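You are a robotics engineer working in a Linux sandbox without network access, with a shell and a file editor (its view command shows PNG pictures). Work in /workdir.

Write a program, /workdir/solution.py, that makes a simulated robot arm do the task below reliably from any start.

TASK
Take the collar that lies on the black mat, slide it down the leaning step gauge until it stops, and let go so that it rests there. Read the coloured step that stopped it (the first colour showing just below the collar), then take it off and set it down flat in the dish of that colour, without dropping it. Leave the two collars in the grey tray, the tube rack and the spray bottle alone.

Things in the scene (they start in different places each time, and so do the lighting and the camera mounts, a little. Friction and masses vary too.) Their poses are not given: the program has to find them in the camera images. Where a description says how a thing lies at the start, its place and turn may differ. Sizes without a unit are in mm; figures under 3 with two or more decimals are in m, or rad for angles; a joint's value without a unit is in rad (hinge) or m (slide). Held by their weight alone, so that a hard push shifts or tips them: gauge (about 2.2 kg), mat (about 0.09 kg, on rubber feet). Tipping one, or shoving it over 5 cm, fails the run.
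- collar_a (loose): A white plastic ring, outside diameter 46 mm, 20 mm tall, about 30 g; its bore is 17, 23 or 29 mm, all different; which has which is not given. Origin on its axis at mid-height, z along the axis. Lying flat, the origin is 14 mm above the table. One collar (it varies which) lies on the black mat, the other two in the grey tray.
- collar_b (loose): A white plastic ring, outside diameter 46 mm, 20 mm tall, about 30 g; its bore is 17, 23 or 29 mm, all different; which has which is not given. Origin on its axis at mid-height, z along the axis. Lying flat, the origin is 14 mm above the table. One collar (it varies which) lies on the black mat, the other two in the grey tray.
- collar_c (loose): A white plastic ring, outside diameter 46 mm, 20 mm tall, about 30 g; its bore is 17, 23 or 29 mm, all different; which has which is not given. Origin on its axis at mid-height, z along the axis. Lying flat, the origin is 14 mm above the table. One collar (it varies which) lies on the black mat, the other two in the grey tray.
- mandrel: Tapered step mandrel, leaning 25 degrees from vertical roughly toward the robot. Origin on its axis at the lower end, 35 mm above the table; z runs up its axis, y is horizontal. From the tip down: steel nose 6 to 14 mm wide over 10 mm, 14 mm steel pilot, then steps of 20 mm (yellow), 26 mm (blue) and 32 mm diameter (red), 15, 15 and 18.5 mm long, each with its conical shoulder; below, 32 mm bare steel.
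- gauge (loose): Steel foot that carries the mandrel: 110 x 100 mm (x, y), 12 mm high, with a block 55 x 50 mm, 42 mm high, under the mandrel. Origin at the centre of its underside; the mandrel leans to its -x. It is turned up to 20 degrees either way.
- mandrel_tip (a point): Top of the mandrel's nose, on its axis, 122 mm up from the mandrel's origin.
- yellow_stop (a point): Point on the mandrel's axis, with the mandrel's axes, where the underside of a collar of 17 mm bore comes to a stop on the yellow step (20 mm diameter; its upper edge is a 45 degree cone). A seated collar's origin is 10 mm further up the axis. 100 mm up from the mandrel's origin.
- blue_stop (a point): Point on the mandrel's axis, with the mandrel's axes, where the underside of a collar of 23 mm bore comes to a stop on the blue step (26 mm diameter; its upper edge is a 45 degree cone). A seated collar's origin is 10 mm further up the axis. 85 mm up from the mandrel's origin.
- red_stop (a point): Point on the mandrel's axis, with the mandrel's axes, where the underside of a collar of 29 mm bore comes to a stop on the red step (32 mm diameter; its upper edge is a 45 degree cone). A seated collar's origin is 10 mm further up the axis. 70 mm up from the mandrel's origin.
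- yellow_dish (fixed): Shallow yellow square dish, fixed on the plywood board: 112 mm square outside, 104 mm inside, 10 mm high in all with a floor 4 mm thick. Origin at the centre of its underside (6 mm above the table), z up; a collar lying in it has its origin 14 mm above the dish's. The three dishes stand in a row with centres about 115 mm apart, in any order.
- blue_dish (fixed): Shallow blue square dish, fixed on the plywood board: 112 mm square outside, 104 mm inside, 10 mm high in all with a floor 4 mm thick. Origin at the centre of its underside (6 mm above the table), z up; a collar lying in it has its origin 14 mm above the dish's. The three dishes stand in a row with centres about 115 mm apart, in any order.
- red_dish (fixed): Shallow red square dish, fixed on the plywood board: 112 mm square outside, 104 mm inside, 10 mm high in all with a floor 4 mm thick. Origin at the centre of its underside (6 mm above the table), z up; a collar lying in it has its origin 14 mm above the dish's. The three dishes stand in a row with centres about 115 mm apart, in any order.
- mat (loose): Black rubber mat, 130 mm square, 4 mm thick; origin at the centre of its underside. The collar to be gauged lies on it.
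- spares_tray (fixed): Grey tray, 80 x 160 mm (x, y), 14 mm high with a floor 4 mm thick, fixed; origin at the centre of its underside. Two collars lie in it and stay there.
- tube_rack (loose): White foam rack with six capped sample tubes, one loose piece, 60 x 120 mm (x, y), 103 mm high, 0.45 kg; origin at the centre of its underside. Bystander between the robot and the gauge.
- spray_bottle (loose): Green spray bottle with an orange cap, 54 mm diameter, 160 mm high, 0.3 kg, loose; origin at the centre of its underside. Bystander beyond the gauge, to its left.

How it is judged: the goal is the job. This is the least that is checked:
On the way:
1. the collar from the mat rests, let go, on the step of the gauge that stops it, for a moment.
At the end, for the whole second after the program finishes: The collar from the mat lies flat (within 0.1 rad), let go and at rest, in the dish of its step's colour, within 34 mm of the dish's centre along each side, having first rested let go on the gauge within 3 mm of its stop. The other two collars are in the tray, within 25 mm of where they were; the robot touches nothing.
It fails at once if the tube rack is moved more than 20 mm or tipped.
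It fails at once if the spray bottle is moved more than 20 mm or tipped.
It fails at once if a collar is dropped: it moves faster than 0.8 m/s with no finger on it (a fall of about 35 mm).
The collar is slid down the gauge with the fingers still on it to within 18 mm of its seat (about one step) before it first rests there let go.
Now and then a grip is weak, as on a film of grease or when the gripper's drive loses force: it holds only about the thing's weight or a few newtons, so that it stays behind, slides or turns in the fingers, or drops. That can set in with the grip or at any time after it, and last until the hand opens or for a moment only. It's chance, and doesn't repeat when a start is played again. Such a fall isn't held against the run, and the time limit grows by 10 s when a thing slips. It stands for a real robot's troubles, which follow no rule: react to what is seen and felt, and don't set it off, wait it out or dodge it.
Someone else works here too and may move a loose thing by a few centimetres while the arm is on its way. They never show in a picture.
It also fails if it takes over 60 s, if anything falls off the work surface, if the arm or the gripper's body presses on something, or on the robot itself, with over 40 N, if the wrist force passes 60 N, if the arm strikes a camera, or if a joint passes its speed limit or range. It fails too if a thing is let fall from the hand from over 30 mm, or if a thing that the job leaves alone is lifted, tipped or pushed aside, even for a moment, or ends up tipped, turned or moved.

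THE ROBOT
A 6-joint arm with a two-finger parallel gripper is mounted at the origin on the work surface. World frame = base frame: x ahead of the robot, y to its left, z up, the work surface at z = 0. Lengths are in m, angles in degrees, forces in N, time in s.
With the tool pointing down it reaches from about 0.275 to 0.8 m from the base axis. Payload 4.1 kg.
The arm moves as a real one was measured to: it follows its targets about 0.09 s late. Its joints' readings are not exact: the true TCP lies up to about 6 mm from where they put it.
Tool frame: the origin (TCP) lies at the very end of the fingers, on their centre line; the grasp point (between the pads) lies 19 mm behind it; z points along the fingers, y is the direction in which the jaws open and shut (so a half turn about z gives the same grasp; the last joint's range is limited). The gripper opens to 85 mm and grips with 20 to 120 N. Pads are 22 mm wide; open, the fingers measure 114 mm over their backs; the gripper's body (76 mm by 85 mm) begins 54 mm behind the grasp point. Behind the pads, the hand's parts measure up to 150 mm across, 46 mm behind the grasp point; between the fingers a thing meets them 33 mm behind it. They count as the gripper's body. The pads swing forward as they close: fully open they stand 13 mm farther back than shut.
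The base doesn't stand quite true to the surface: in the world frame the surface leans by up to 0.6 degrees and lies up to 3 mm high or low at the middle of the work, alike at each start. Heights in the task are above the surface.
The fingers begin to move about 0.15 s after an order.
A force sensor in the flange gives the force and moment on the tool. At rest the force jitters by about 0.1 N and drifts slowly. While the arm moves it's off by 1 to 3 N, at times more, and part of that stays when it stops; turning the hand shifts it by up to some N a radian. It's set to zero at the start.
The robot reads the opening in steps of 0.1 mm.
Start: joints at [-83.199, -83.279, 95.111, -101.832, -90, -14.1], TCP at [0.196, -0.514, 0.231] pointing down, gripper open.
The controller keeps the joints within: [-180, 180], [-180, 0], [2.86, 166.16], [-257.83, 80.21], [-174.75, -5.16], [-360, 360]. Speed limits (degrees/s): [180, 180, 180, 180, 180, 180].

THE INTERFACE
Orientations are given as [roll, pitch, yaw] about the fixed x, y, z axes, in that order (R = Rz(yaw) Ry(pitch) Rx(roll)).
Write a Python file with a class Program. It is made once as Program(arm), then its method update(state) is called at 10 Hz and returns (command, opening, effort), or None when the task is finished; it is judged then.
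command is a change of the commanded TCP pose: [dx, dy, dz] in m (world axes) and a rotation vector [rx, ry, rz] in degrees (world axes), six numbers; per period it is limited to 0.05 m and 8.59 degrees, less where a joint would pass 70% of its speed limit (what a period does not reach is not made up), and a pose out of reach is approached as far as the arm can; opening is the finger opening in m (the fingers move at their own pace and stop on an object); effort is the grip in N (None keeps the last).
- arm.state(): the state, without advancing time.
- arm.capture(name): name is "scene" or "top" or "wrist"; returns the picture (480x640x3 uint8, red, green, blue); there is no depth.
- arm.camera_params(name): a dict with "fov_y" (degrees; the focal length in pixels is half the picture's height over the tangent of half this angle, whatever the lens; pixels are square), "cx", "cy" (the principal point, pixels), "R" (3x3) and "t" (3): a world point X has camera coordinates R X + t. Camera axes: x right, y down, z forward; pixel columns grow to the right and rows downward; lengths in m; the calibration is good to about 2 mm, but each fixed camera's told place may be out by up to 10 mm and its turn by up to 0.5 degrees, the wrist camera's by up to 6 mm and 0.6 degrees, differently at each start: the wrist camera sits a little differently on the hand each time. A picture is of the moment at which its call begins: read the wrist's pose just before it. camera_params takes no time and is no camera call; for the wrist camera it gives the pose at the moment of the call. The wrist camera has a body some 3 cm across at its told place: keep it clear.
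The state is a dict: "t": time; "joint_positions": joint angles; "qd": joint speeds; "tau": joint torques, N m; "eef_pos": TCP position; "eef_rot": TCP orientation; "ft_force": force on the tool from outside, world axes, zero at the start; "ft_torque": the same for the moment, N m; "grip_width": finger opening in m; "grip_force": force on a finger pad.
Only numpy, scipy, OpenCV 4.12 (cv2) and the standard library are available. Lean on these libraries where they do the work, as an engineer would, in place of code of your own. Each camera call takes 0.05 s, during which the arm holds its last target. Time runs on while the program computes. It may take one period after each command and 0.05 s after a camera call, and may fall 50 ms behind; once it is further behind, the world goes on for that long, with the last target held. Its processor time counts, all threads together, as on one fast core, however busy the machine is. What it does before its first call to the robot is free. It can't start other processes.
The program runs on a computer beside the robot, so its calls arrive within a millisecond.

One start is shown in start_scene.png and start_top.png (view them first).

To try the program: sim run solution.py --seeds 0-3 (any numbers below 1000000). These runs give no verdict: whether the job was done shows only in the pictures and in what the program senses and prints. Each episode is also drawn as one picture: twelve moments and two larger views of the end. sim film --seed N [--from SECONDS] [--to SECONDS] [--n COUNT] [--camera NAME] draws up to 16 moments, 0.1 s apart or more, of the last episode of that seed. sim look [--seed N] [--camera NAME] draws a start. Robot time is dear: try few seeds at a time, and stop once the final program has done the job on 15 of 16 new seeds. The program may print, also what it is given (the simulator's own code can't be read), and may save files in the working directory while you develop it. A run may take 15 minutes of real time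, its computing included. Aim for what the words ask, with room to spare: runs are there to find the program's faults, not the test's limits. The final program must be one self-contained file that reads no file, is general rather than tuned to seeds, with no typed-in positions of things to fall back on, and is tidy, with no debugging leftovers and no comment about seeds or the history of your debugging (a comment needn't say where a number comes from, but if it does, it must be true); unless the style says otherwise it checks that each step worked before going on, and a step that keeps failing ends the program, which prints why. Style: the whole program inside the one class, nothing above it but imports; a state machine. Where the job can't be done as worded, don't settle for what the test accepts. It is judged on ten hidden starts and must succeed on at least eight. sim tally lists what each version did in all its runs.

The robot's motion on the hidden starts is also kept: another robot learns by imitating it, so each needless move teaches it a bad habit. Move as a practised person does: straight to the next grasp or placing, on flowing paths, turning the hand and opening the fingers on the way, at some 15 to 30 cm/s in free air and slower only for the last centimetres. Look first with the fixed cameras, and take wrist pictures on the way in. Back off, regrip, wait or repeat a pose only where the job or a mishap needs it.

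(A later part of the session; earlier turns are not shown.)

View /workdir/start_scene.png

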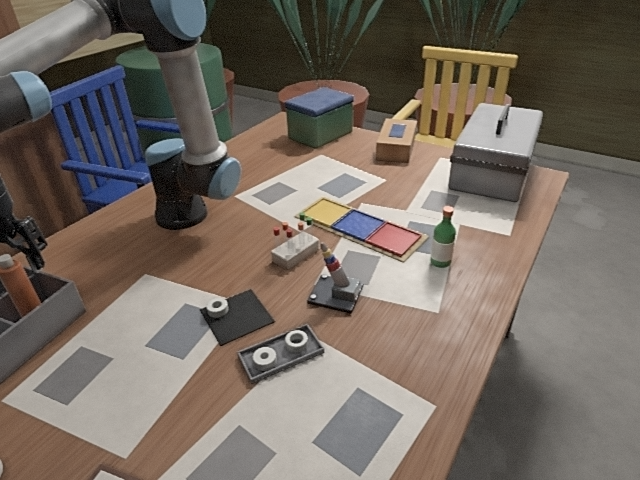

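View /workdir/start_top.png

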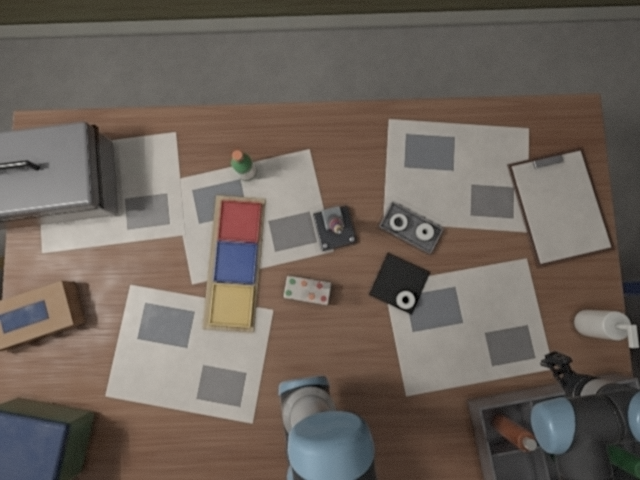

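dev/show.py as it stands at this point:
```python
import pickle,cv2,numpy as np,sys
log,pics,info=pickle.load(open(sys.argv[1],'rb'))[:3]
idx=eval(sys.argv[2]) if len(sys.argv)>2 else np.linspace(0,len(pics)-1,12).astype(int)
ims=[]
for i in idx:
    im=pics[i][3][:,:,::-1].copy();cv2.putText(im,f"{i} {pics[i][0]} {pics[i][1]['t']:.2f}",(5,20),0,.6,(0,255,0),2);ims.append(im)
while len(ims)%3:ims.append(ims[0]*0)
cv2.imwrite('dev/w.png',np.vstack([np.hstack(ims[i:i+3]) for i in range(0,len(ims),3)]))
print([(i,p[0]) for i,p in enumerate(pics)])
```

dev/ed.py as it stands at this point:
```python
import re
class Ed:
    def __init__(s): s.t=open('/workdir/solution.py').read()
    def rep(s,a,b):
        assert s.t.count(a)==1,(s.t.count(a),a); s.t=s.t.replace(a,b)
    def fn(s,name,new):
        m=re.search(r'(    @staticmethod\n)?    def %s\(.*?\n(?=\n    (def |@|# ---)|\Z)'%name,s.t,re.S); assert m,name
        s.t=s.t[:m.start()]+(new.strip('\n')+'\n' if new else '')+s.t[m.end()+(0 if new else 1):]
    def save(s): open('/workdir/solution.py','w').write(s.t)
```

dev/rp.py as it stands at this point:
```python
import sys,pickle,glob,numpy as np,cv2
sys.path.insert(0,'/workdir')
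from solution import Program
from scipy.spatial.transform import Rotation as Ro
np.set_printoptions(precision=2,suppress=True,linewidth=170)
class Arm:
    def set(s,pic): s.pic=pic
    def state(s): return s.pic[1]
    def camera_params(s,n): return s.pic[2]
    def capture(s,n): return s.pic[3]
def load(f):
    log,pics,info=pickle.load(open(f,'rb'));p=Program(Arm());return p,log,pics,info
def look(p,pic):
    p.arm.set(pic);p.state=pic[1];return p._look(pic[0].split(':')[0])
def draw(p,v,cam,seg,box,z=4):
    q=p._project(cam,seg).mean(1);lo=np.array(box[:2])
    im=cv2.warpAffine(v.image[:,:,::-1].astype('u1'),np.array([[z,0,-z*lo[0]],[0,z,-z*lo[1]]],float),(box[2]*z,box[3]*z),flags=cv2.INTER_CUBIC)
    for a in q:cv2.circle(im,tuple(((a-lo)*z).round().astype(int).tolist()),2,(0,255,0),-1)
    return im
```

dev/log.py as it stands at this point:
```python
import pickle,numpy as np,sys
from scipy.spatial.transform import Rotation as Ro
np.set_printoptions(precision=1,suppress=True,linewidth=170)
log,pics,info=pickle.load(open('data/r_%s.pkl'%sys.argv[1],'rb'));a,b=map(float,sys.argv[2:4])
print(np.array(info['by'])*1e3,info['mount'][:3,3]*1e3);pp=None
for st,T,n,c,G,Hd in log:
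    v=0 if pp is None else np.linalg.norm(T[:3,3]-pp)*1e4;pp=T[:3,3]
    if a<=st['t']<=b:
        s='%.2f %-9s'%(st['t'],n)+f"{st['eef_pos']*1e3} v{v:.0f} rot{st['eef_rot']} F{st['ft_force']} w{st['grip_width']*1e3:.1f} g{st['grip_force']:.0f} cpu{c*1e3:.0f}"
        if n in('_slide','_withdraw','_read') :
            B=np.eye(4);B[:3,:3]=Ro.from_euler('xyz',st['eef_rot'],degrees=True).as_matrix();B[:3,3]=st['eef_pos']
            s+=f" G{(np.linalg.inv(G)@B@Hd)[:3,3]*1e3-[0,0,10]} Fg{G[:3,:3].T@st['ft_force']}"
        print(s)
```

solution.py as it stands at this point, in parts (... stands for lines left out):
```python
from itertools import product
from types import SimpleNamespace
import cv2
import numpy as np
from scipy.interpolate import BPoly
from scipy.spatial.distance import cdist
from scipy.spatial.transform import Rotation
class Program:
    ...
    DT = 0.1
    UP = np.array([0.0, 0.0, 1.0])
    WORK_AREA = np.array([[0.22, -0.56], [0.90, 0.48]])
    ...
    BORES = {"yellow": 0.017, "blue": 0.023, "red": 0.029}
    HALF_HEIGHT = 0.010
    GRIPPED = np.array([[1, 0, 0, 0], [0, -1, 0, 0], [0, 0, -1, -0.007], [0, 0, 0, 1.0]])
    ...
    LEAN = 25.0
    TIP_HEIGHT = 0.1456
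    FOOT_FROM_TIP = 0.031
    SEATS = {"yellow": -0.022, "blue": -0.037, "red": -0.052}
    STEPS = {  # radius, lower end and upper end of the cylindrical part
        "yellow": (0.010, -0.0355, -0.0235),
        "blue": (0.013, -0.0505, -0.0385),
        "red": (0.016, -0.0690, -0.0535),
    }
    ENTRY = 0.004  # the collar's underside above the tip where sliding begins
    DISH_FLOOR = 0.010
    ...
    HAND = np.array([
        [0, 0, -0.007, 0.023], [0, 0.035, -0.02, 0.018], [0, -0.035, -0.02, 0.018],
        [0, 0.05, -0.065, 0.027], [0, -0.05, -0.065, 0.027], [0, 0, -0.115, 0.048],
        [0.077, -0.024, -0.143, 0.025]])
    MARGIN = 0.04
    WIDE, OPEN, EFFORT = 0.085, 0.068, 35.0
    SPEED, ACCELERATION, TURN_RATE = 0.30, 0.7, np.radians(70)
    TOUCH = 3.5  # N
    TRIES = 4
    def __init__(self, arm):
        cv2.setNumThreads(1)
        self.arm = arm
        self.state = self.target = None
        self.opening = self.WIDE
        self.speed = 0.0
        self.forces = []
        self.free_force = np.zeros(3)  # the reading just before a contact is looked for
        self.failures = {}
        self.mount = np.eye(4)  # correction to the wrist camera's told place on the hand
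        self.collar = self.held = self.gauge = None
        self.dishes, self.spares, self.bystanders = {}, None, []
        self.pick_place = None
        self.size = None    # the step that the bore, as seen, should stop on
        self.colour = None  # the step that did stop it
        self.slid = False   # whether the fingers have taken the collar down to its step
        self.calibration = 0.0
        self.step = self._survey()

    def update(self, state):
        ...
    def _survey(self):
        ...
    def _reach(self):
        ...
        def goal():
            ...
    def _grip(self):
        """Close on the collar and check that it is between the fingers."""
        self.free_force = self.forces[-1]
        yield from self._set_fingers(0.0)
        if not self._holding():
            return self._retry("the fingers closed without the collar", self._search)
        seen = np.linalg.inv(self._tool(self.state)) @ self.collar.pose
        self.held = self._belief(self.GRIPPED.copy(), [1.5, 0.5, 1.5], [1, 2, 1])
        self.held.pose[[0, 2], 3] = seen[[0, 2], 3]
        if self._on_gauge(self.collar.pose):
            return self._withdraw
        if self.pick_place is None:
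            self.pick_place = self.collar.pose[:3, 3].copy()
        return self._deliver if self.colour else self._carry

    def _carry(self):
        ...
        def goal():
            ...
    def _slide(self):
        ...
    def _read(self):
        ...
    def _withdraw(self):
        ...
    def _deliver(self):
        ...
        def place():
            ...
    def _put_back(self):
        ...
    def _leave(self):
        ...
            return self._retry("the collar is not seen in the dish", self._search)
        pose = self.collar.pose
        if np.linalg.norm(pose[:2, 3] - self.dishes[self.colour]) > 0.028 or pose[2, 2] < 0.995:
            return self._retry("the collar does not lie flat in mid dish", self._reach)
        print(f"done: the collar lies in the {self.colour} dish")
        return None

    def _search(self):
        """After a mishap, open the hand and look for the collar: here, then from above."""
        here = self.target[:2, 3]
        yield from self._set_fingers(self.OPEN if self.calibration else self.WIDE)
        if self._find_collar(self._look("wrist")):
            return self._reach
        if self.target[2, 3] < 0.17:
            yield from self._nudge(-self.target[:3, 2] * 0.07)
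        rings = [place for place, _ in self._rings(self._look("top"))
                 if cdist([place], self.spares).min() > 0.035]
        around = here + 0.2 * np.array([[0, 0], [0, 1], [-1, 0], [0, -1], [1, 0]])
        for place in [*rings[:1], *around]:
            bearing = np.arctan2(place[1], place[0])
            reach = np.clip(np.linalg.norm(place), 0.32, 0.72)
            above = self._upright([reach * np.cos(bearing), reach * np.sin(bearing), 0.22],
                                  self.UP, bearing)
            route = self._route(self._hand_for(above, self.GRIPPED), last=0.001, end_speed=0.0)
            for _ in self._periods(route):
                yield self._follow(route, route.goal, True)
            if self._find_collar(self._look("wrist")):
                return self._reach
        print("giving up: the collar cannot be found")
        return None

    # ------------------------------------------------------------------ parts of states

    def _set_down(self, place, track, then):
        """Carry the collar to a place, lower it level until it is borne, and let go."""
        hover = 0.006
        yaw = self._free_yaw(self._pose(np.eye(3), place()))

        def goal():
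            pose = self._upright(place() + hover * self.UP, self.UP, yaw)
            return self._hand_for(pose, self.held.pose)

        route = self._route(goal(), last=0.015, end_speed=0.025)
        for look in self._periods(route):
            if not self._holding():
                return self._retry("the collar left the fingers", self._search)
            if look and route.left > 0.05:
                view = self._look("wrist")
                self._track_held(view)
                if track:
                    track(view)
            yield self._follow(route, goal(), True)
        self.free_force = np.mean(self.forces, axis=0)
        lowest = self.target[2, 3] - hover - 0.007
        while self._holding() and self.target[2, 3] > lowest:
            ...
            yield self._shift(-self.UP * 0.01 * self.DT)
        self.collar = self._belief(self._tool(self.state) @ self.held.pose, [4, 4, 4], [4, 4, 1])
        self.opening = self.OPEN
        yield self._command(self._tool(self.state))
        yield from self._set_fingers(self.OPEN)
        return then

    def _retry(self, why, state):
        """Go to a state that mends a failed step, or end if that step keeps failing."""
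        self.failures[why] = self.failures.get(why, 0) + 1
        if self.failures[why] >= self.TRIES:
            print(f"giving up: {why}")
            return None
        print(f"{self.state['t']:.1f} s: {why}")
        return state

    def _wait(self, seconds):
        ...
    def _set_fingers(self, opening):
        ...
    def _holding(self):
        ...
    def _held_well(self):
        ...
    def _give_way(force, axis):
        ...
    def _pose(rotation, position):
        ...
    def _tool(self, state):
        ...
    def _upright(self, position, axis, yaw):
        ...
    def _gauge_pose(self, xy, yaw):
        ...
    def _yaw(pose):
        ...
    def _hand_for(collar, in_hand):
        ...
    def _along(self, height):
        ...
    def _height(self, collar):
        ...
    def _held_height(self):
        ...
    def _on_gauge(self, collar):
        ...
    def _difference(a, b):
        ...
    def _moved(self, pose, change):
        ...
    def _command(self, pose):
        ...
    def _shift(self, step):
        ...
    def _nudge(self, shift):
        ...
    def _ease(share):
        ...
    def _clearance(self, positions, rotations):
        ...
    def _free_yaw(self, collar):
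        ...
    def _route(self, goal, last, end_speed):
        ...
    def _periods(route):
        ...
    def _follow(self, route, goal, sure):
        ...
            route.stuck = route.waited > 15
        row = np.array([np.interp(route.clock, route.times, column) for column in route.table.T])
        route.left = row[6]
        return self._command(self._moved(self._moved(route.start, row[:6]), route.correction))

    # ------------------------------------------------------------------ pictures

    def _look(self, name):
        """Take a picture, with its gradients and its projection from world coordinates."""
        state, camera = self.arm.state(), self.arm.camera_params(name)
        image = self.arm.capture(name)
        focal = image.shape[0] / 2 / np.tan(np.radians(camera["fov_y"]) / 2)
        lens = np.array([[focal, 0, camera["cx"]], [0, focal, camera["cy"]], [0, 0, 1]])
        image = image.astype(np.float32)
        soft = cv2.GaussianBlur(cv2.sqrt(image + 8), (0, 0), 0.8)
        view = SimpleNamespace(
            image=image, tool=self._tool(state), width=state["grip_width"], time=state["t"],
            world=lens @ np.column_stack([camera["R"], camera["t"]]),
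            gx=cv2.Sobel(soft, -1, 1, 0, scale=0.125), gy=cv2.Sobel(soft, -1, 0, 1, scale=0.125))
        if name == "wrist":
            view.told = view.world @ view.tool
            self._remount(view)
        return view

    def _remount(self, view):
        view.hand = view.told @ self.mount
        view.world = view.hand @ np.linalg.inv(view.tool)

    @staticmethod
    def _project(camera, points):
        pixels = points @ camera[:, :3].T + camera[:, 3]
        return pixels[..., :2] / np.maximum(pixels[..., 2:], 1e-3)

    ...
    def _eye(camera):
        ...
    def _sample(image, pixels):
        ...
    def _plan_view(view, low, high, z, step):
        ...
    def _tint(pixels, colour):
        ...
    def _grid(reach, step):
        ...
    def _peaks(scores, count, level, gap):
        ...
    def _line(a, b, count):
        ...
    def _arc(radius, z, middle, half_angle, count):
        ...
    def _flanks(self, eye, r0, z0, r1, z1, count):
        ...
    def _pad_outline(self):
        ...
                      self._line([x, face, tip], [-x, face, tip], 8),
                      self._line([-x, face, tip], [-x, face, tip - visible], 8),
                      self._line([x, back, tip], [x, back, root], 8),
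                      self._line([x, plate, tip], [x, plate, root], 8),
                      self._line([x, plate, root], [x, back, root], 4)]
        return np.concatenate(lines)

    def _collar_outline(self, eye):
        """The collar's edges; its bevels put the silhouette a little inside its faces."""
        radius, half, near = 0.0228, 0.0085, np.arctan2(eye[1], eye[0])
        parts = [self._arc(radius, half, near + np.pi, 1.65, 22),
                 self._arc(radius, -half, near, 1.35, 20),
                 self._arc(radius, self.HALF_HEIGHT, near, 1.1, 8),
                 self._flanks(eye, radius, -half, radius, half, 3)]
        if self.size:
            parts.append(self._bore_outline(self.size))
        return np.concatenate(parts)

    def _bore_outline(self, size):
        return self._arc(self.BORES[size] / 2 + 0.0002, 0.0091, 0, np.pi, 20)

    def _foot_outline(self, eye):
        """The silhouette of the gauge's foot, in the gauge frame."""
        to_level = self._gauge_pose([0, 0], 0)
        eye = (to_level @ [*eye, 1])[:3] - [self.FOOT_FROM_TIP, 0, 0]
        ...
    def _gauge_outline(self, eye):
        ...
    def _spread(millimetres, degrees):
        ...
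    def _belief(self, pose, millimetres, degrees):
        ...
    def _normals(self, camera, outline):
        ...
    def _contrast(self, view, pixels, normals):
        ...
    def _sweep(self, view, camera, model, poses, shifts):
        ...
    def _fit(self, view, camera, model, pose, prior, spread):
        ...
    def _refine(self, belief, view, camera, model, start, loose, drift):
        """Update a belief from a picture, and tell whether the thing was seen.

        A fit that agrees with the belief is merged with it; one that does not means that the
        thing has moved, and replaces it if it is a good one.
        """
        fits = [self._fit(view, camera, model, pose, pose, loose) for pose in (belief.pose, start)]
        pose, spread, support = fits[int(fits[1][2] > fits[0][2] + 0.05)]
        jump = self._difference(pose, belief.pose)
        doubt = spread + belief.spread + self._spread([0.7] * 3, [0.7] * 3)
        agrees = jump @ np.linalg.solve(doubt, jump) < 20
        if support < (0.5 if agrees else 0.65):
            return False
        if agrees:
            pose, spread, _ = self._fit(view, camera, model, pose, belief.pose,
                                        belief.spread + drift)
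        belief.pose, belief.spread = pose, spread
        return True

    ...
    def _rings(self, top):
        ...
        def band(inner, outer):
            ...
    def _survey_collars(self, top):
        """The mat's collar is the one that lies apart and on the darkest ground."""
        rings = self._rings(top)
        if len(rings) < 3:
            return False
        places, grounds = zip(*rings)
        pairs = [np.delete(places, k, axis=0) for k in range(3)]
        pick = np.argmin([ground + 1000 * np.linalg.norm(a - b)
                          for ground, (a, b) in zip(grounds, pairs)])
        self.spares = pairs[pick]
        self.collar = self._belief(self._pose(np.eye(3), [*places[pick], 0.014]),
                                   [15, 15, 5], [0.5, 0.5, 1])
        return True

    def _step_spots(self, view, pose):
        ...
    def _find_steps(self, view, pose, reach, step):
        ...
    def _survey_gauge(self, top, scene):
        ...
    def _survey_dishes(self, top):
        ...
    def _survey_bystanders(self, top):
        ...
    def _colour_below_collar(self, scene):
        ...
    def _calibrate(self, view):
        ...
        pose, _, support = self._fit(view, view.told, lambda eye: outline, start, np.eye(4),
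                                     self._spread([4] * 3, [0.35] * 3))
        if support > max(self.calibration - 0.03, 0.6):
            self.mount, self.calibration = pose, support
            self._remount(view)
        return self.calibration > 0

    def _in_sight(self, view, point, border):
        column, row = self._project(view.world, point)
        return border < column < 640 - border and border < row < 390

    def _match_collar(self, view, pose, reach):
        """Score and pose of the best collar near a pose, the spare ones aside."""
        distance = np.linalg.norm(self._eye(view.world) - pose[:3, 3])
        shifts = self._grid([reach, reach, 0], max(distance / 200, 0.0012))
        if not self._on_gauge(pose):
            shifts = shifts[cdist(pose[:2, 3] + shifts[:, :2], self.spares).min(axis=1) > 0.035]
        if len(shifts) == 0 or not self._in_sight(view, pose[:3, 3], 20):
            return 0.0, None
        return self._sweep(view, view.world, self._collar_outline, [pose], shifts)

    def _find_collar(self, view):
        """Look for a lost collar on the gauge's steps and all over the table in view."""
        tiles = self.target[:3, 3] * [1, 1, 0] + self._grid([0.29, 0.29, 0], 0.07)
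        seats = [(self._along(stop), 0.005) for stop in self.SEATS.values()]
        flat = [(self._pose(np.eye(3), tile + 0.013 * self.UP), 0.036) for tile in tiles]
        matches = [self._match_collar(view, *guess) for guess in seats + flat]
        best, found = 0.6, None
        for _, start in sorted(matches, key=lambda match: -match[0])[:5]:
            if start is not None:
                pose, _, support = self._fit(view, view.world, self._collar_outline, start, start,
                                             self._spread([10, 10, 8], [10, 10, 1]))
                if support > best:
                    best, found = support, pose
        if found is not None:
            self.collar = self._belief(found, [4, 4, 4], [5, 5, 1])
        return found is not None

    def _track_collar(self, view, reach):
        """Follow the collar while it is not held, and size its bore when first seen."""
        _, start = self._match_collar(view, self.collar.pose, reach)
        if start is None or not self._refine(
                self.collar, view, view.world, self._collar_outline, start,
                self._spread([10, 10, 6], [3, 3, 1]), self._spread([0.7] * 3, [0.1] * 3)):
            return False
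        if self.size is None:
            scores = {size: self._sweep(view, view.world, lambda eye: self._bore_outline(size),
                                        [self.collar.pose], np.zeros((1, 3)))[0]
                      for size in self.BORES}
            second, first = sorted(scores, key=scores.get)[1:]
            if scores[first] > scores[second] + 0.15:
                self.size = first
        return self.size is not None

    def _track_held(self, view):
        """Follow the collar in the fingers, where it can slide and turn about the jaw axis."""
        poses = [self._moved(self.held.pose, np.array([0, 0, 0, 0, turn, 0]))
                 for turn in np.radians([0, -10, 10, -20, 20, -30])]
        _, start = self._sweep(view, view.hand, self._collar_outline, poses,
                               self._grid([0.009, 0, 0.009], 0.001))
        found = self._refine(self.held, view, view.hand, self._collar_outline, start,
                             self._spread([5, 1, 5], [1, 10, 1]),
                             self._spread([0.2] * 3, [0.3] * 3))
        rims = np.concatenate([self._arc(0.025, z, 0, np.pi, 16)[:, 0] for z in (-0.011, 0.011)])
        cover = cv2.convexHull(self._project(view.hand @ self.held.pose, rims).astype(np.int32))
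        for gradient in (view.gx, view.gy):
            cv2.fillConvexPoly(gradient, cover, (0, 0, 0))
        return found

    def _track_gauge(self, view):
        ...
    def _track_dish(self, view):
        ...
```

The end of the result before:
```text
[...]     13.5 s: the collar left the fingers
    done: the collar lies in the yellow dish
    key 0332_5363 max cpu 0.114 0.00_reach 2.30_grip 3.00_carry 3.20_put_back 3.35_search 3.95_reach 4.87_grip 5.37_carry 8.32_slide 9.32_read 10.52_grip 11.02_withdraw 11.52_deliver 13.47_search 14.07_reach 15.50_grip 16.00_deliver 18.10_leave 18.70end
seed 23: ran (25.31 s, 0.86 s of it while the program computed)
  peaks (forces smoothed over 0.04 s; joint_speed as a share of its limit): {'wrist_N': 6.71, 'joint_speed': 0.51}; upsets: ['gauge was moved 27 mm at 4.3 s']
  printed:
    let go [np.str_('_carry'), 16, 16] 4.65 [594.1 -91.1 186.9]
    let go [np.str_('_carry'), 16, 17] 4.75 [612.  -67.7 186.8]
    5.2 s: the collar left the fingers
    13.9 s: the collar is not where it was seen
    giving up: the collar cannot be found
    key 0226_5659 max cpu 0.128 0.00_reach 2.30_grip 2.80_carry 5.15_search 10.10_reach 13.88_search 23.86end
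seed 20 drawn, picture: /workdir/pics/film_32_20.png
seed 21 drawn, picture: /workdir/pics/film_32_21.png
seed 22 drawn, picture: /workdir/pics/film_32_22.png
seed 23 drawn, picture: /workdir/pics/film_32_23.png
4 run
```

```bash
cd /workdir; python3 dev/log.py 0332_5363 2.2 5.6; awk '$1>4.5' data/r_0226_5659.txt | cut -c1-120;  python3 dev/show.py data/r_0226_5659.pkl >/dev/null; python3 - <<'E'
import pickle
pics=pickle.load(open('data/r_0226_5659.pkl','rb'))[1]
i=[k for k,p in enumerate(pics) if 'search' in p[0]];print(i)
import os;os.system('python3 dev/show.py data/r_0226_5659.pkl "%s">/dev/null'%(i[:12]))
E
```

View /workdir/dev/w.png

```text
[[772. 120. 160.  35.]
 [420.   8. 103.  25.]
 [390.   6. 103.  25.]
 [436. -60. 103.  25.]
 [412. -82. 103.  25.]] [-1.8  1.  -1.8]
2.20 _reach   [ 389.9 -333.4   13.4] v21 rot[179.9   0.3 -41.5] F[-0.  -0.3  0.1] w68.0 g0 cpu0
2.30 _grip    [ 389.8 -333.3    8.1] v0 rot[179.8   0.4 -41.5] F[ 0.5 -0.6  0. ] w68.0 g0 cpu0
2.40 _grip    [ 389.8 -333.3    6. ] v0 rot[179.8   0.4 -41.5] F[ 0.1 -0.8  0.4] w68.0 g0 cpu0
2.50 _grip    [ 389.9 -333.3    5.8] v0 rot[179.8   0.4 -41.5] F[ 0.3 -0.5  0.3] w62.2 g0 cpu0
2.60 _grip    [ 389.9 -333.4    5.9] v0 rot[179.8   0.4 -41.5] F[ 0.2 -1.   0.6] w47.5 g0 cpu0
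2.70 _grip    [ 390.  -333.5    6.1] v0 rot[179.8   0.4 -41.5] F[-1.8  1.9  7.9] w45.2 g35 cpu0
2.80 _grip    [ 390.  -333.5    6.1] v0 rot[179.8   0.4 -41.5] F[ 0.5 -0.7  2.6] w44.1 g34 cpu0
2.90 _grip    [ 389.9 -333.4    5.9] v0 rot[179.8   0.4 -41.5] F[ 0.7 -0.9  1.1] w44.7 g5 cpu0
3.00 _carry   [ 389.9 -333.4    5.9] v79 rot[179.8   0.4 -41.5] F[ 0.3 -0.8  0.8] w44.7 g1 cpu1
3.10 _carry   [ 389.8 -333.1    8. ] v138 rot[179.8   0.5 -41.5] F[-0.  -0.8 -0.9] w44.7 g0 cpu0
3.20 _put_back[ 390.3 -332.6   16.7] v21 rot[179.8   0.5 -41.5] F[-0.7 -0.1 -0.8] w44.7 g0 cpu15
3.35 _search  [ 391.1 -332.4   27.3] v0 rot[180.   -0.1 -41.2] F[0.9 0.8 0.3] w32.9 g0 cpu0
3.45 _search  [ 389.8 -332.8   27.5] v0 rot[-179.6   -0.8  -40.6] F[-0.6 -0.5 -0.3] w17.0 g0 cpu0
3.55 _search  [ 389.6 -333.    27.5] v0 rot[-179.6   -0.9  -40.6] F[ 0.1 -0.8 -0. ] w14.8 g0 cpu0
3.65 _search  [ 389.7 -333.    27.5] v0 rot[-179.6   -1.   -40.5] F[ 0.2 -0.4  0.4] w29.6 g0 cpu0
3.75 _search  [ 389.7 -333.    27.5] v0 rot[-179.6   -1.   -40.5] F[0.1 0.  0.1] w44.6 g0 cpu0
3.85 _search  [ 389.7 -333.    27.5] v0 rot[-179.6   -1.   -40.5] F[ 0.4 -0.1  0.3] w59.4 g0 cpu0
3.95 _reach   [ 389.7 -333.    27.5] v19 rot[-179.6   -1.   -40.5] F[ 0.4 -0.2  0.1] w68.0 g0 cpu105
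4.17 _reach   [ 389.9 -332.7   27.3] v39 rot[-180.    -0.2  -40.5] F[-0.7 -0.8  0.5] w68.0 g0 cpu35
4.32 _reach   [ 391.8 -332.7   26.6] v40 rot[179.1   1.2 -40.4] F[ 1.  -0.2  0.6] w68.0 g0 cpu0
4.42 _reach   [ 391.5 -332.5   22.9] v39 rot[179.1   1.3 -40.4] F[ 0.4 -0.5  0.4] w68.0 g0 cpu26
4.57 _reach   [ 391.3 -332.4   18.6] v40 rot[179.1   1.4 -40.4] F[ 0.  -0.6  0.4] w68.0 g0 cpu0
4.67 _reach   [ 391.2 -332.4   15. ] v40 rot[179.2   1.5 -40.4] F[0.2 0.  0.6] w68.0 g0 cpu0
4.77 _reach   [ 391.  -332.4   11. ] v14 rot[179.2   1.5 -40.4] F[-0.3  0.1  0.5] w68.0 g0 cpu0
4.87 _grip    [ 390.9 -332.4    7.8] v0 rot[179.2   1.5 -40.4] F[0.7 0.3 0.6] w68.0 g0 cpu0
4.97 _grip    [ 390.8 -332.4    6.5] v0 rot[179.2   1.5 -40.4] F[0.5 0.  0.2] w68.0 g0 cpu0
5.07 _grip    [ 390.8 -332.4    6.4] v0 rot[179.2   1.5 -40.4] F[ 0.4 -0.1  0.4] w62.2 g0 cpu0
5.17 _grip    [ 390.9 -332.4    6.4] v0 rot[179.2   1.5 -40.4] F[0.4 0.3 0.4] w47.5 g0 cpu0
5.27 _grip    [ 391.  -332.5    6.6] v0 rot[179.2   1.5 -40.4] F[-0.7  1.4  5.3] w44.1 g35 cpu0
5.37 _carry   [ 391.  -332.5    6.6] v79 rot[179.2   1.5 -40.4] F[-0.5  1.2  5.4] w44.1 g35 cpu0
5.47 _carry   [ 390.9 -332.2    8.6] v138 rot[179.2   1.6 -40.4] F[ 0.5 -0.6 -0.6] w43.9 g36 cpu0
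5.57 _carry   [ 391.5 -331.7   17.2] v207 rot[179.3   1.6 -40.4] F[ 0.4 -0.5 -0.2] w43.9 g36 cpu17
4.75    held True [0.82, 0.82, 0.79] [ 0.3  0.1 -6.9] ax [ 1.1 -0.6] sd [0.2 0.1 0.3] 
4.75    gauge True [0.23, 0.75, 0.75] [684.9   7.6 141.4] ax [-23.6   6.6] sd [0.5 0.4 1.5] yaw -14.7
5.00    held False [0.25, 0.21] [ 0.3  0.1 -6.9] ax [ 1.1 -0.6] sd [0.2 0.1 0.3] 
5.00    gauge True [0.76, 0.77, 0.76] [684.9   7.  141.9] ax [-23.6   6.5] sd [0.3 0.2 1. ] yaw -14.8
5.15 STATE _search
10.10 STATE _reach
10.43    collar False [0.58, 0.63] [415.1 250.9  11.7] ax [ 3.9 -3.5] sd [4. 4. 4.] 
10.78    collar False [0.49, 0.49] [415.1 250.9  11.7] ax [ 3.9 -3.5] sd [4. 4. 4.] 
11.13    collar False [0.2, 0.36] [415.1 250.9  11.7] ax [ 3.9 -3.5] sd [4. 4. 4.] 
11.48    collar False [0.07, 0.33] [415.1 250.9  11.7] ax [ 3.9 -3.5] sd [4. 4. 4.] 
11.73    collar False [0.11, 0.29] [415.1 250.9  11.7] ax [ 3.9 -3.5] sd [4. 4. 4.] 
11.98    collar False [0.11, 0.29] [415.1 250.9  11.7] ax [ 3.9 -3.5] sd [4. 4. 4.] 
12.23    collar False [0.13, 0.3] [415.1 250.9  11.7] ax [ 3.9 -3.5] sd [4. 4. 4.] 
12.48    collar False [0.14, 0.32] [415.1 250.9  11.7] ax [ 3.9 -3.5] sd [4. 4. 4.] 
12.73    collar False [0.16, 0.29] [415.1 250.9  11.7] ax [ 3.9 -3.5] sd [4. 4. 4.] 
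12.98    collar False [0.14, 0.29] [415.1 250.9  11.7] ax [ 3.9 -3.5] sd [4. 4. 4.] 
13.23    collar False [0.11, 0.29] [415.1 250.9  11.7] ax [ 3.9 -3.5] sd [4. 4. 4.] 
13.48    collar False [0.13, 0.29] [415.1 250.9  11.7] ax [ 3.9 -3.5] sd [4. 4. 4.] 
13.73    collar False [0.16, 0.32] [415.1 250.9  11.7] ax [ 3.9 -3.5] sd [4. 4. 4.] 
13.88 STATE _search
23.86 STATE end
[15, 16, 17, 18, 19, 33, 34, 35, 36, 37, 38, 39, 40]
```

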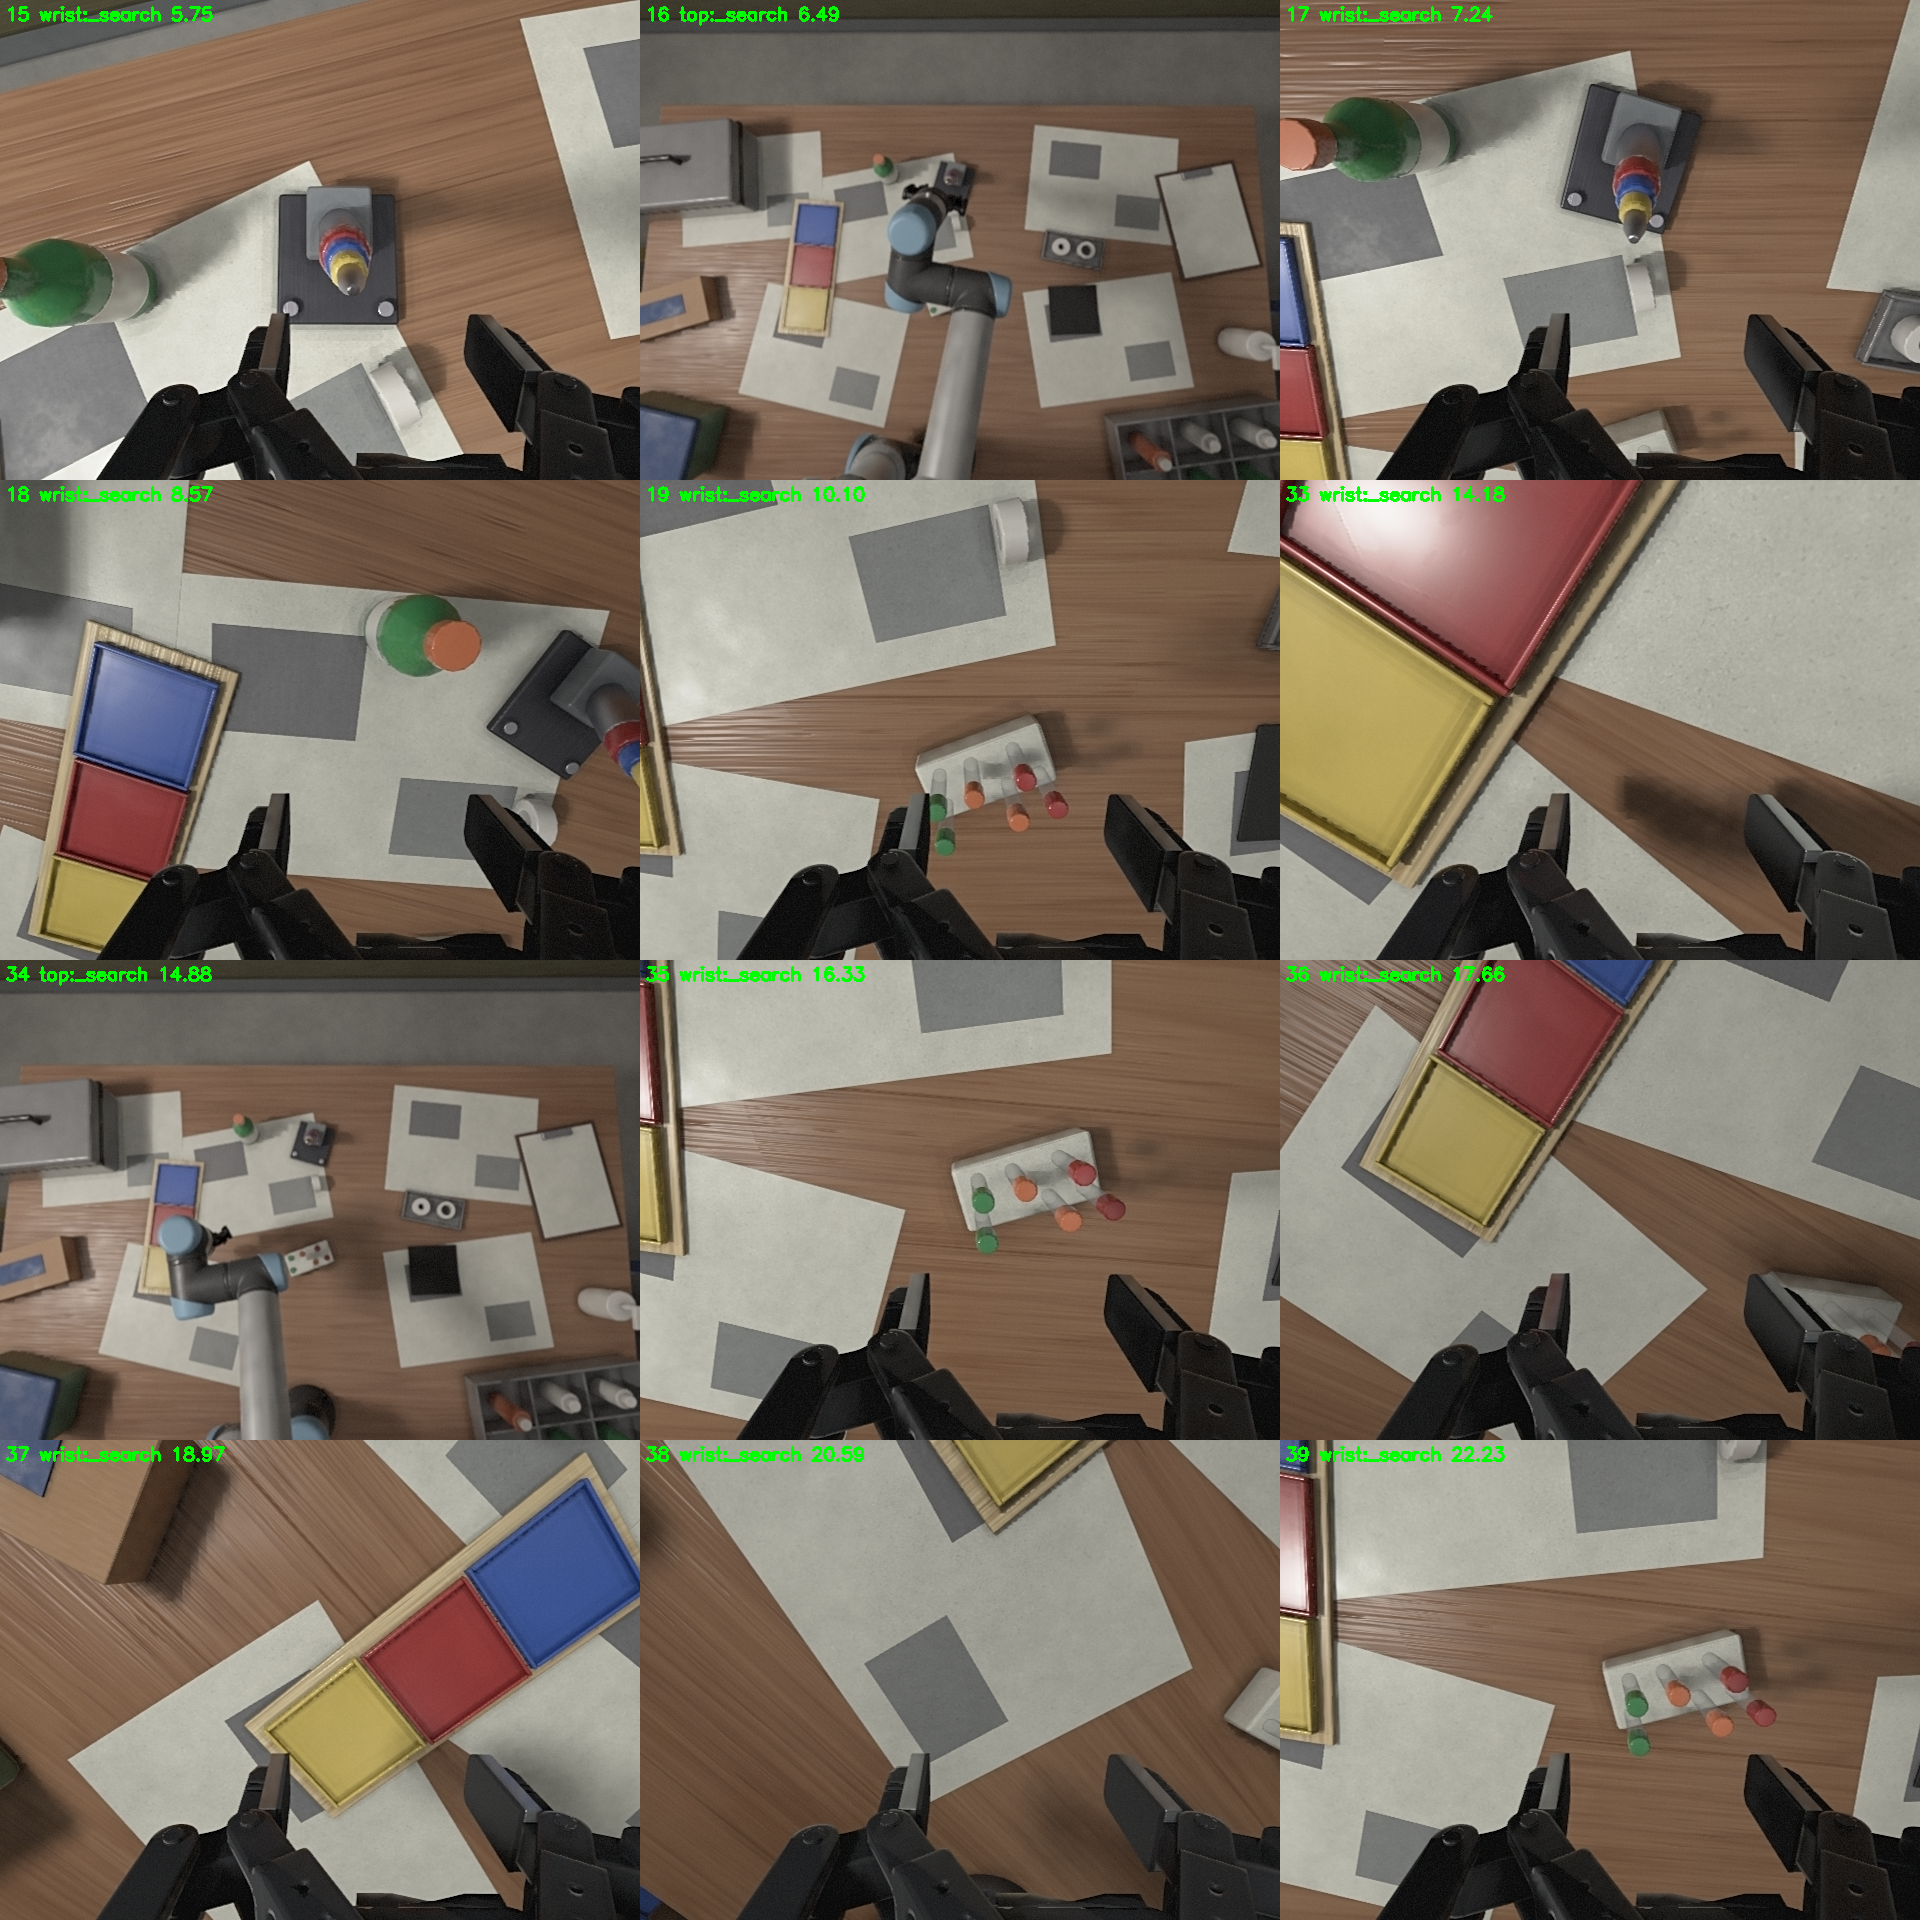

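```bash
cd /workdir; python3 - <<'E'
import sys;sys.path.insert(0,'dev')
from ed import Ed
e=Ed()
e.fn('_look','''
    def _look(self, name):
        """Take a picture; a wrist picture also projects from the tool frame."""
        state, camera = self.arm.state(), self.arm.camera_params(name)
        image = self.arm.capture(name).astype(np.float32)
        focal = image.shape[0] / 2 / np.tan(np.radians(camera["fov_y"]) / 2)
        lens = np.array([[focal, 0, camera["cx"]], [0, focal, camera["cy"]], [0, 0, 1]])
        view = self._view(image, lens @ np.column_stack([camera["R"], camera["t"]]))
        if name == "wrist":
            view.tool = self._tool(state)
            view.told = view.world @ view.tool
            self._remount(view)
        return view

    @staticmethod
    def _view(image, world):
        """A picture with its gradients and its projection from world coordinates."""
        soft = cv2.GaussianBlur(cv2.sqrt(image + 8), (0, 0), 0.8)
        return SimpleNamespace(image=image, world=world, gx=cv2.Sobel(soft, -1, 1, 0, scale=0.125),
                               gy=cv2.Sobel(soft, -1, 0, 1, scale=0.125))
''')
e.fn('_collar_outline','''
    def _collar_outline(self, eye):
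        """The collar's edges; its bevels put the silhouette a little inside its faces."""
        radius, half, near = 0.0228, 0.0085, np.arctan2(eye[1], eye[0])
        edge_on = abs(eye[2]) < 0.35 * np.linalg.norm(eye)
        parts = [self._arc(radius, -half, near, 1.35, 20),
                 self._arc(radius, self.HALF_HEIGHT, near, 1.1, 8),
                 self._flanks(eye, radius, -half, radius, half, 10 if edge_on else 3),
                 self._arc(radius, half, near + np.pi, 1.65, 12 if edge_on else 22)]
        if self.size and not edge_on:
            parts.append(self._bore_outline(self.size))
        return np.concatenate(parts) * [1, 1, np.sign(eye[2])]
''')
e.fn('_find_collar','''
    def _find_collar(self, view):
        """Look for a lost collar on the gauge, then lying on the table, then on its rim."""
        tiles = self.target[:3, 3] * [1, 1, 0] + self._grid([0.29, 0.29, 0], 0.07)
        seated = [self._along(stop) for stop in self.SEATS.values()]
        lying = [self._pose(np.eye(3), tile + 0.013 * self.UP) for tile in tiles]
        turns = Rotation.from_euler("yz", [[90, yaw] for yaw in range(0, 180, 15)], degrees=True)
        standing = [self._pose(turn, tile + 0.025 * self.UP)
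                    for tile in tiles for turn in turns.as_matrix()]
        coarse = self._view(cv2.pyrDown(view.image), view.world * [[0.5], [0.5], [1]])
        for guesses, reach in ((seated, 0.005), (lying, 0.036), (standing, 0.036)):
            matches = [self._match_collar(coarse, guess, reach) for guess in guesses
                       if self._in_sight(view, guess[:3, 3], -30)]
            best, found = 0.68, None
            for _, pose in sorted(matches, key=lambda match: -match[0])[:12]:
                if pose is None:
                    continue
                for picture in (coarse, view):
                    pose, _, support = self._fit(picture, picture.world, self._collar_outline, pose,
                                                 pose, self._spread([10, 10, 6], [8, 8, 8]))
                if support > best and self._is_white(view, pose):
                    best, found = support, pose
            if found is not None:
                upward = np.diag([1, -1, -1, 1]) if found[2, 2] < 0 else np.eye(4)
                self.collar = self._belief(found @ upward, [4, 4, 4], [5, 5, 5])
                return True
        return False

    def _is_white(self, view, pose):
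        """Whether a collar at a pose would be in sight and is bright and without colour."""
        eye = self._eye(view.world @ pose)
        near = np.arctan2(eye[1], eye[0])
        if abs(eye[2]) > 0.6 * np.linalg.norm(eye):
            surface = self._arc(0.019, np.copysign(self.HALF_HEIGHT, eye[2]), near, np.pi, 16)
        else:
            surface = self._arc(0.023, 0, near, 1.1, 16)
        rgb = self._sample(view.image, self._project(view.world @ pose, surface)).reshape(-1, 3)
        white = (rgb.min(axis=1) > 80) & (rgb.min(axis=1) > 0.8 * rgb.max(axis=1))
        return white.mean() > 0.75 and self._in_sight(view, pose[:3, 3], 25)
''')
e.fn('_in_sight','''
    def _in_sight(self, view, point, border):
        column, row = self._project(view.world, point)
        return border < column < 640 - border and border < row < 440 - border
''')
e.fn('_match_collar','''
    def _match_collar(self, view, pose, reach):
        """Score and pose of the best collar near a pose, the spare ones aside."""
        distance = np.linalg.norm(self._eye(view.world) - pose[:3, 3])
        shifts = self._grid([reach, reach, 0], max(3 * distance / view.image.shape[1], 0.0012))
        if not self._on_gauge(pose):
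            shifts = shifts[cdist(pose[:2, 3] + shifts[:, :2], self.spares).min(axis=1) > 0.035]
        if len(shifts) == 0:
            return 0.0, None
        return self._sweep(view, view.world, self._collar_outline, [pose], shifts)
''')
e.rep('''        _, start = self._match_collar(view, self.collar.pose, reach)
''','''        if not self._in_sight(view, self.collar.pose[:3, 3], 20):
            return False
        _, start = self._match_collar(view, self.collar.pose, reach)
''')
e.rep('''            return False
        if self.size is None:''','''            return False
        self.last_seen = self.collar.pose[:2, 3]
        if self.size is None:''')
e.rep('''        rims = np.conc''','''        if found:
            self.last_seen = view.tool[:2, 3]
        rims = np.conc''')
e.rep("        self.spares = pairs[pick]\n","        self.spares, self.last_seen = pairs[pick], places[pick]\n")
e.rep("        self.pick_place = None\n","        self.pick_place = self.last_seen = None\n")
e.fn('_search','''
    def _search(self):
        """After a mishap, open the hand and look for the collar: here, then from above."""
        yield from self._set_fingers(self.OPEN if self.calibration else self.WIDE)
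        found = self._find_collar(self._look("wrist"))
        if not found:
            if self.target[2, 3] < 0.17:
                yield from self._nudge(-self.target[:3, 2] * 0.07)
            rings = [place for place, _ in self._rings(self._look("top"))
                     if cdist([place], self.spares).min() > 0.035]
            around = self.last_seen + 0.17 * np.array([[0, 0], [0, 1], [-1, 0], [0, -1], [1, 0]])
            for place in [*rings[:1], *around]:
                bearing = np.arctan2(place[1], place[0])
                out = np.clip(np.linalg.norm(place), 0.32, 0.72)
                yield from self._go([out * np.cos(bearing), out * np.sin(bearing), 0.21], bearing)
                found = self._find_collar(self._look("wrist"))
                if found:
                    break
        if not found:
            print("giving up: the collar cannot be found")
            return None
        if self.collar.pose[2, 2] < 0.5:
            return self._retry("the collar stands on its rim", self._topple)
        return self._reach

    def _topple(self):
        """Push a collar that stands on its rim over with the fingertips, toward free room."""
        centre, axis = self.collar.pose[:3, 3], self.collar.pose[:3, 2] * [1, 1, 0]
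        axis /= np.linalg.norm(axis)
        self.last_seen, self.opening = centre[:2], 0.0
        yaw = self._free_yaw(self._pose(np.eye(3), centre))
        hand = self._hand_for(self._upright(centre, self.UP, yaw), self.GRIPPED)[:3, :3]
        room = self._clearance(centre + 0.05 * np.array([axis, -axis]), np.array([hand, hand]))
        push = axis if room[0] > room[1] else -axis
        yield from self._go(centre - 0.036 * push + 0.02 * self.UP, yaw)
        self.free_force = self.forces[-1]
        for _ in range(13):
            if np.linalg.norm(self.forces[-1] - self.free_force) > 6:
                break
            yield self._shift(push * 0.04 * self.DT)
        yield from self._nudge(0.1 * self.UP)
        return self._search
''')
e.rep('''    def _retry(self''','''    def _go(self, position, yaw):
        """Bring the empty hand, pointing down, to where it would grip at a position."""
        goal = self._hand_for(self._upright(position, self.UP, yaw), self.GRIPPED)
        route = self._route(goal, last=0.001 if position[2] > 0.1 else 0.02, end_speed=0.0)
        for _ in self._periods(route):
            yield self._follow(route, goal, True)

    def _retry(self''')
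e.rep('''            return self._retry("the fingers closed without the collar", self._search)
''','''            return self._retry("the fingers closed without the collar", self._search)
        if self.state["grip_force"] < 0.3 * self.EFFORT:
            return self._retry("the grip is too weak", self._search)
''')
e.save()
E
cat > dev/t11.py <<'E'
from rp import *
import time
ims=[]
for f in sys.argv[1:]:
    p,log,pics,info=load('data/r_%s.pkl'%f);p.size=info['size'];p.mount=info['mount'];p._survey_collars(look(p,pics[0]));p.gauge=p._belief(log[-1][4],[1]*3,[1]*3)
    W=p._is_white
    for i,pic in enumerate(pics):
        if pic[0]=='wrist:_search':
            v=look(p,pic);p.target=v.tool;S=[];F=Program._fit
            def fit(vv,*a):
                r=F(p,vv,*a)
                if vv is v:S.append((round(float(r[2]),2),bool(W(v,r[0])),int(r[0][2,2]>.5),(r[0][:2,3]*1e3).round().tolist()))
                return r
            p._fit=fit;t=time.time();r=p._find_collar(v);print(f,i,r,round(time.time()-t,2),(p.collar.pose[:3,3]*1e3,p.collar.pose[:3,2]) if r else '',sorted(S)[::-1][:3])
E
python3 dev/t11.py 0226_5659 0332_5363
```

```text
0226_5659 15 False 0.69  [(0.72, False, 0, [721.0, -1.0]), (0.72, False, 0, [660.0, 61.0]), (0.68, False, 0, [705.0, -5.0])]
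0226_5659 17 False 0.76  [(0.7, False, 0, [670.0, -16.0]), (0.67, False, 0, [537.0, -175.0]), (0.67, False, 0, [536.0, -176.0])]
0226_5659 18 False 0.81  [(0.65, False, 0, [538.0, 223.0]), (0.65, False, 0, [515.0, 244.0]), (0.63, True, 0, [603.0, -18.0])]
0226_5659 19 False 0.8  [(0.68, False, 0, [336.0, -177.0]), (0.65, False, 0, [337.0, -176.0]), (0.65, False, 0, [331.0, 88.0])]
0226_5659 33 False 0.74  [(0.57, False, 0, [340.0, 323.0]), (0.53, False, 0, [364.0, 272.0]), (0.5, False, 0, [341.0, 326.0])]
0226_5659 35 False 0.75  [(0.75, False, 0, [423.0, -46.0]), (0.75, False, 0, [234.0, 113.0]), (0.72, False, 0, [423.0, -46.0])]
0226_5659 36 True 0.66 (array([390.4 ,  16.96,  22.1 ]), array([-0.96,  0.26,  0.04])) [(0.73, True, 0, [390.0, 17.0]), (0.73, False, 0, [256.0, 251.0]), (0.72, False, 0, [272.0, 232.0])]
0226_5659 37 True 0.61 (array([456.48, 220.66,  21.77]), array([-1.  , -0.02,  0.04])) [(0.72, True, 0, [456.0, 221.0]), (0.7, False, 0, [263.0, 407.0]), (0.62, True, 0, [456.0, 229.0])]
0226_5659 38 False 0.62  [(0.67, True, 0, [87.0, 195.0]), (0.64, False, 0, [352.0, 323.0]), (0.63, True, 0, [86.0, 195.0])]
0226_5659 39 False 0.68  [(0.68, False, 0, [270.0, 117.0]), (0.65, False, 0, [270.0, 117.0]), (0.63, False, 0, [303.0, -145.0])]
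0226_5659 40 False 0.69  [(0.75, False, 0, [437.0, 274.0]), (0.65, False, 0, [485.0, 257.0]), (0.63, True, 0, [482.0, 261.0])]
0332_5363 9 True 0.09 (array([ 391.15, -332.47,   13.28]), array([ 0.03, -0.  ,  1.  ])) [(0.97, True, 1, [391.0, -332.0]), (0.51, False, 1, [368.0, -226.0]), (0.5, False, 1, [380.0, -240.0])]
0332_5363 28 True 0.09 (array([486.8 , 311.15,  18.82]), array([0.03, 0.  , 1.  ])) [(0.89, True, 1, [487.0, 311.0]), (0.46, False, 1, [455.0, 462.0]), (0.46, False, 1, [392.0, 291.0])]
```

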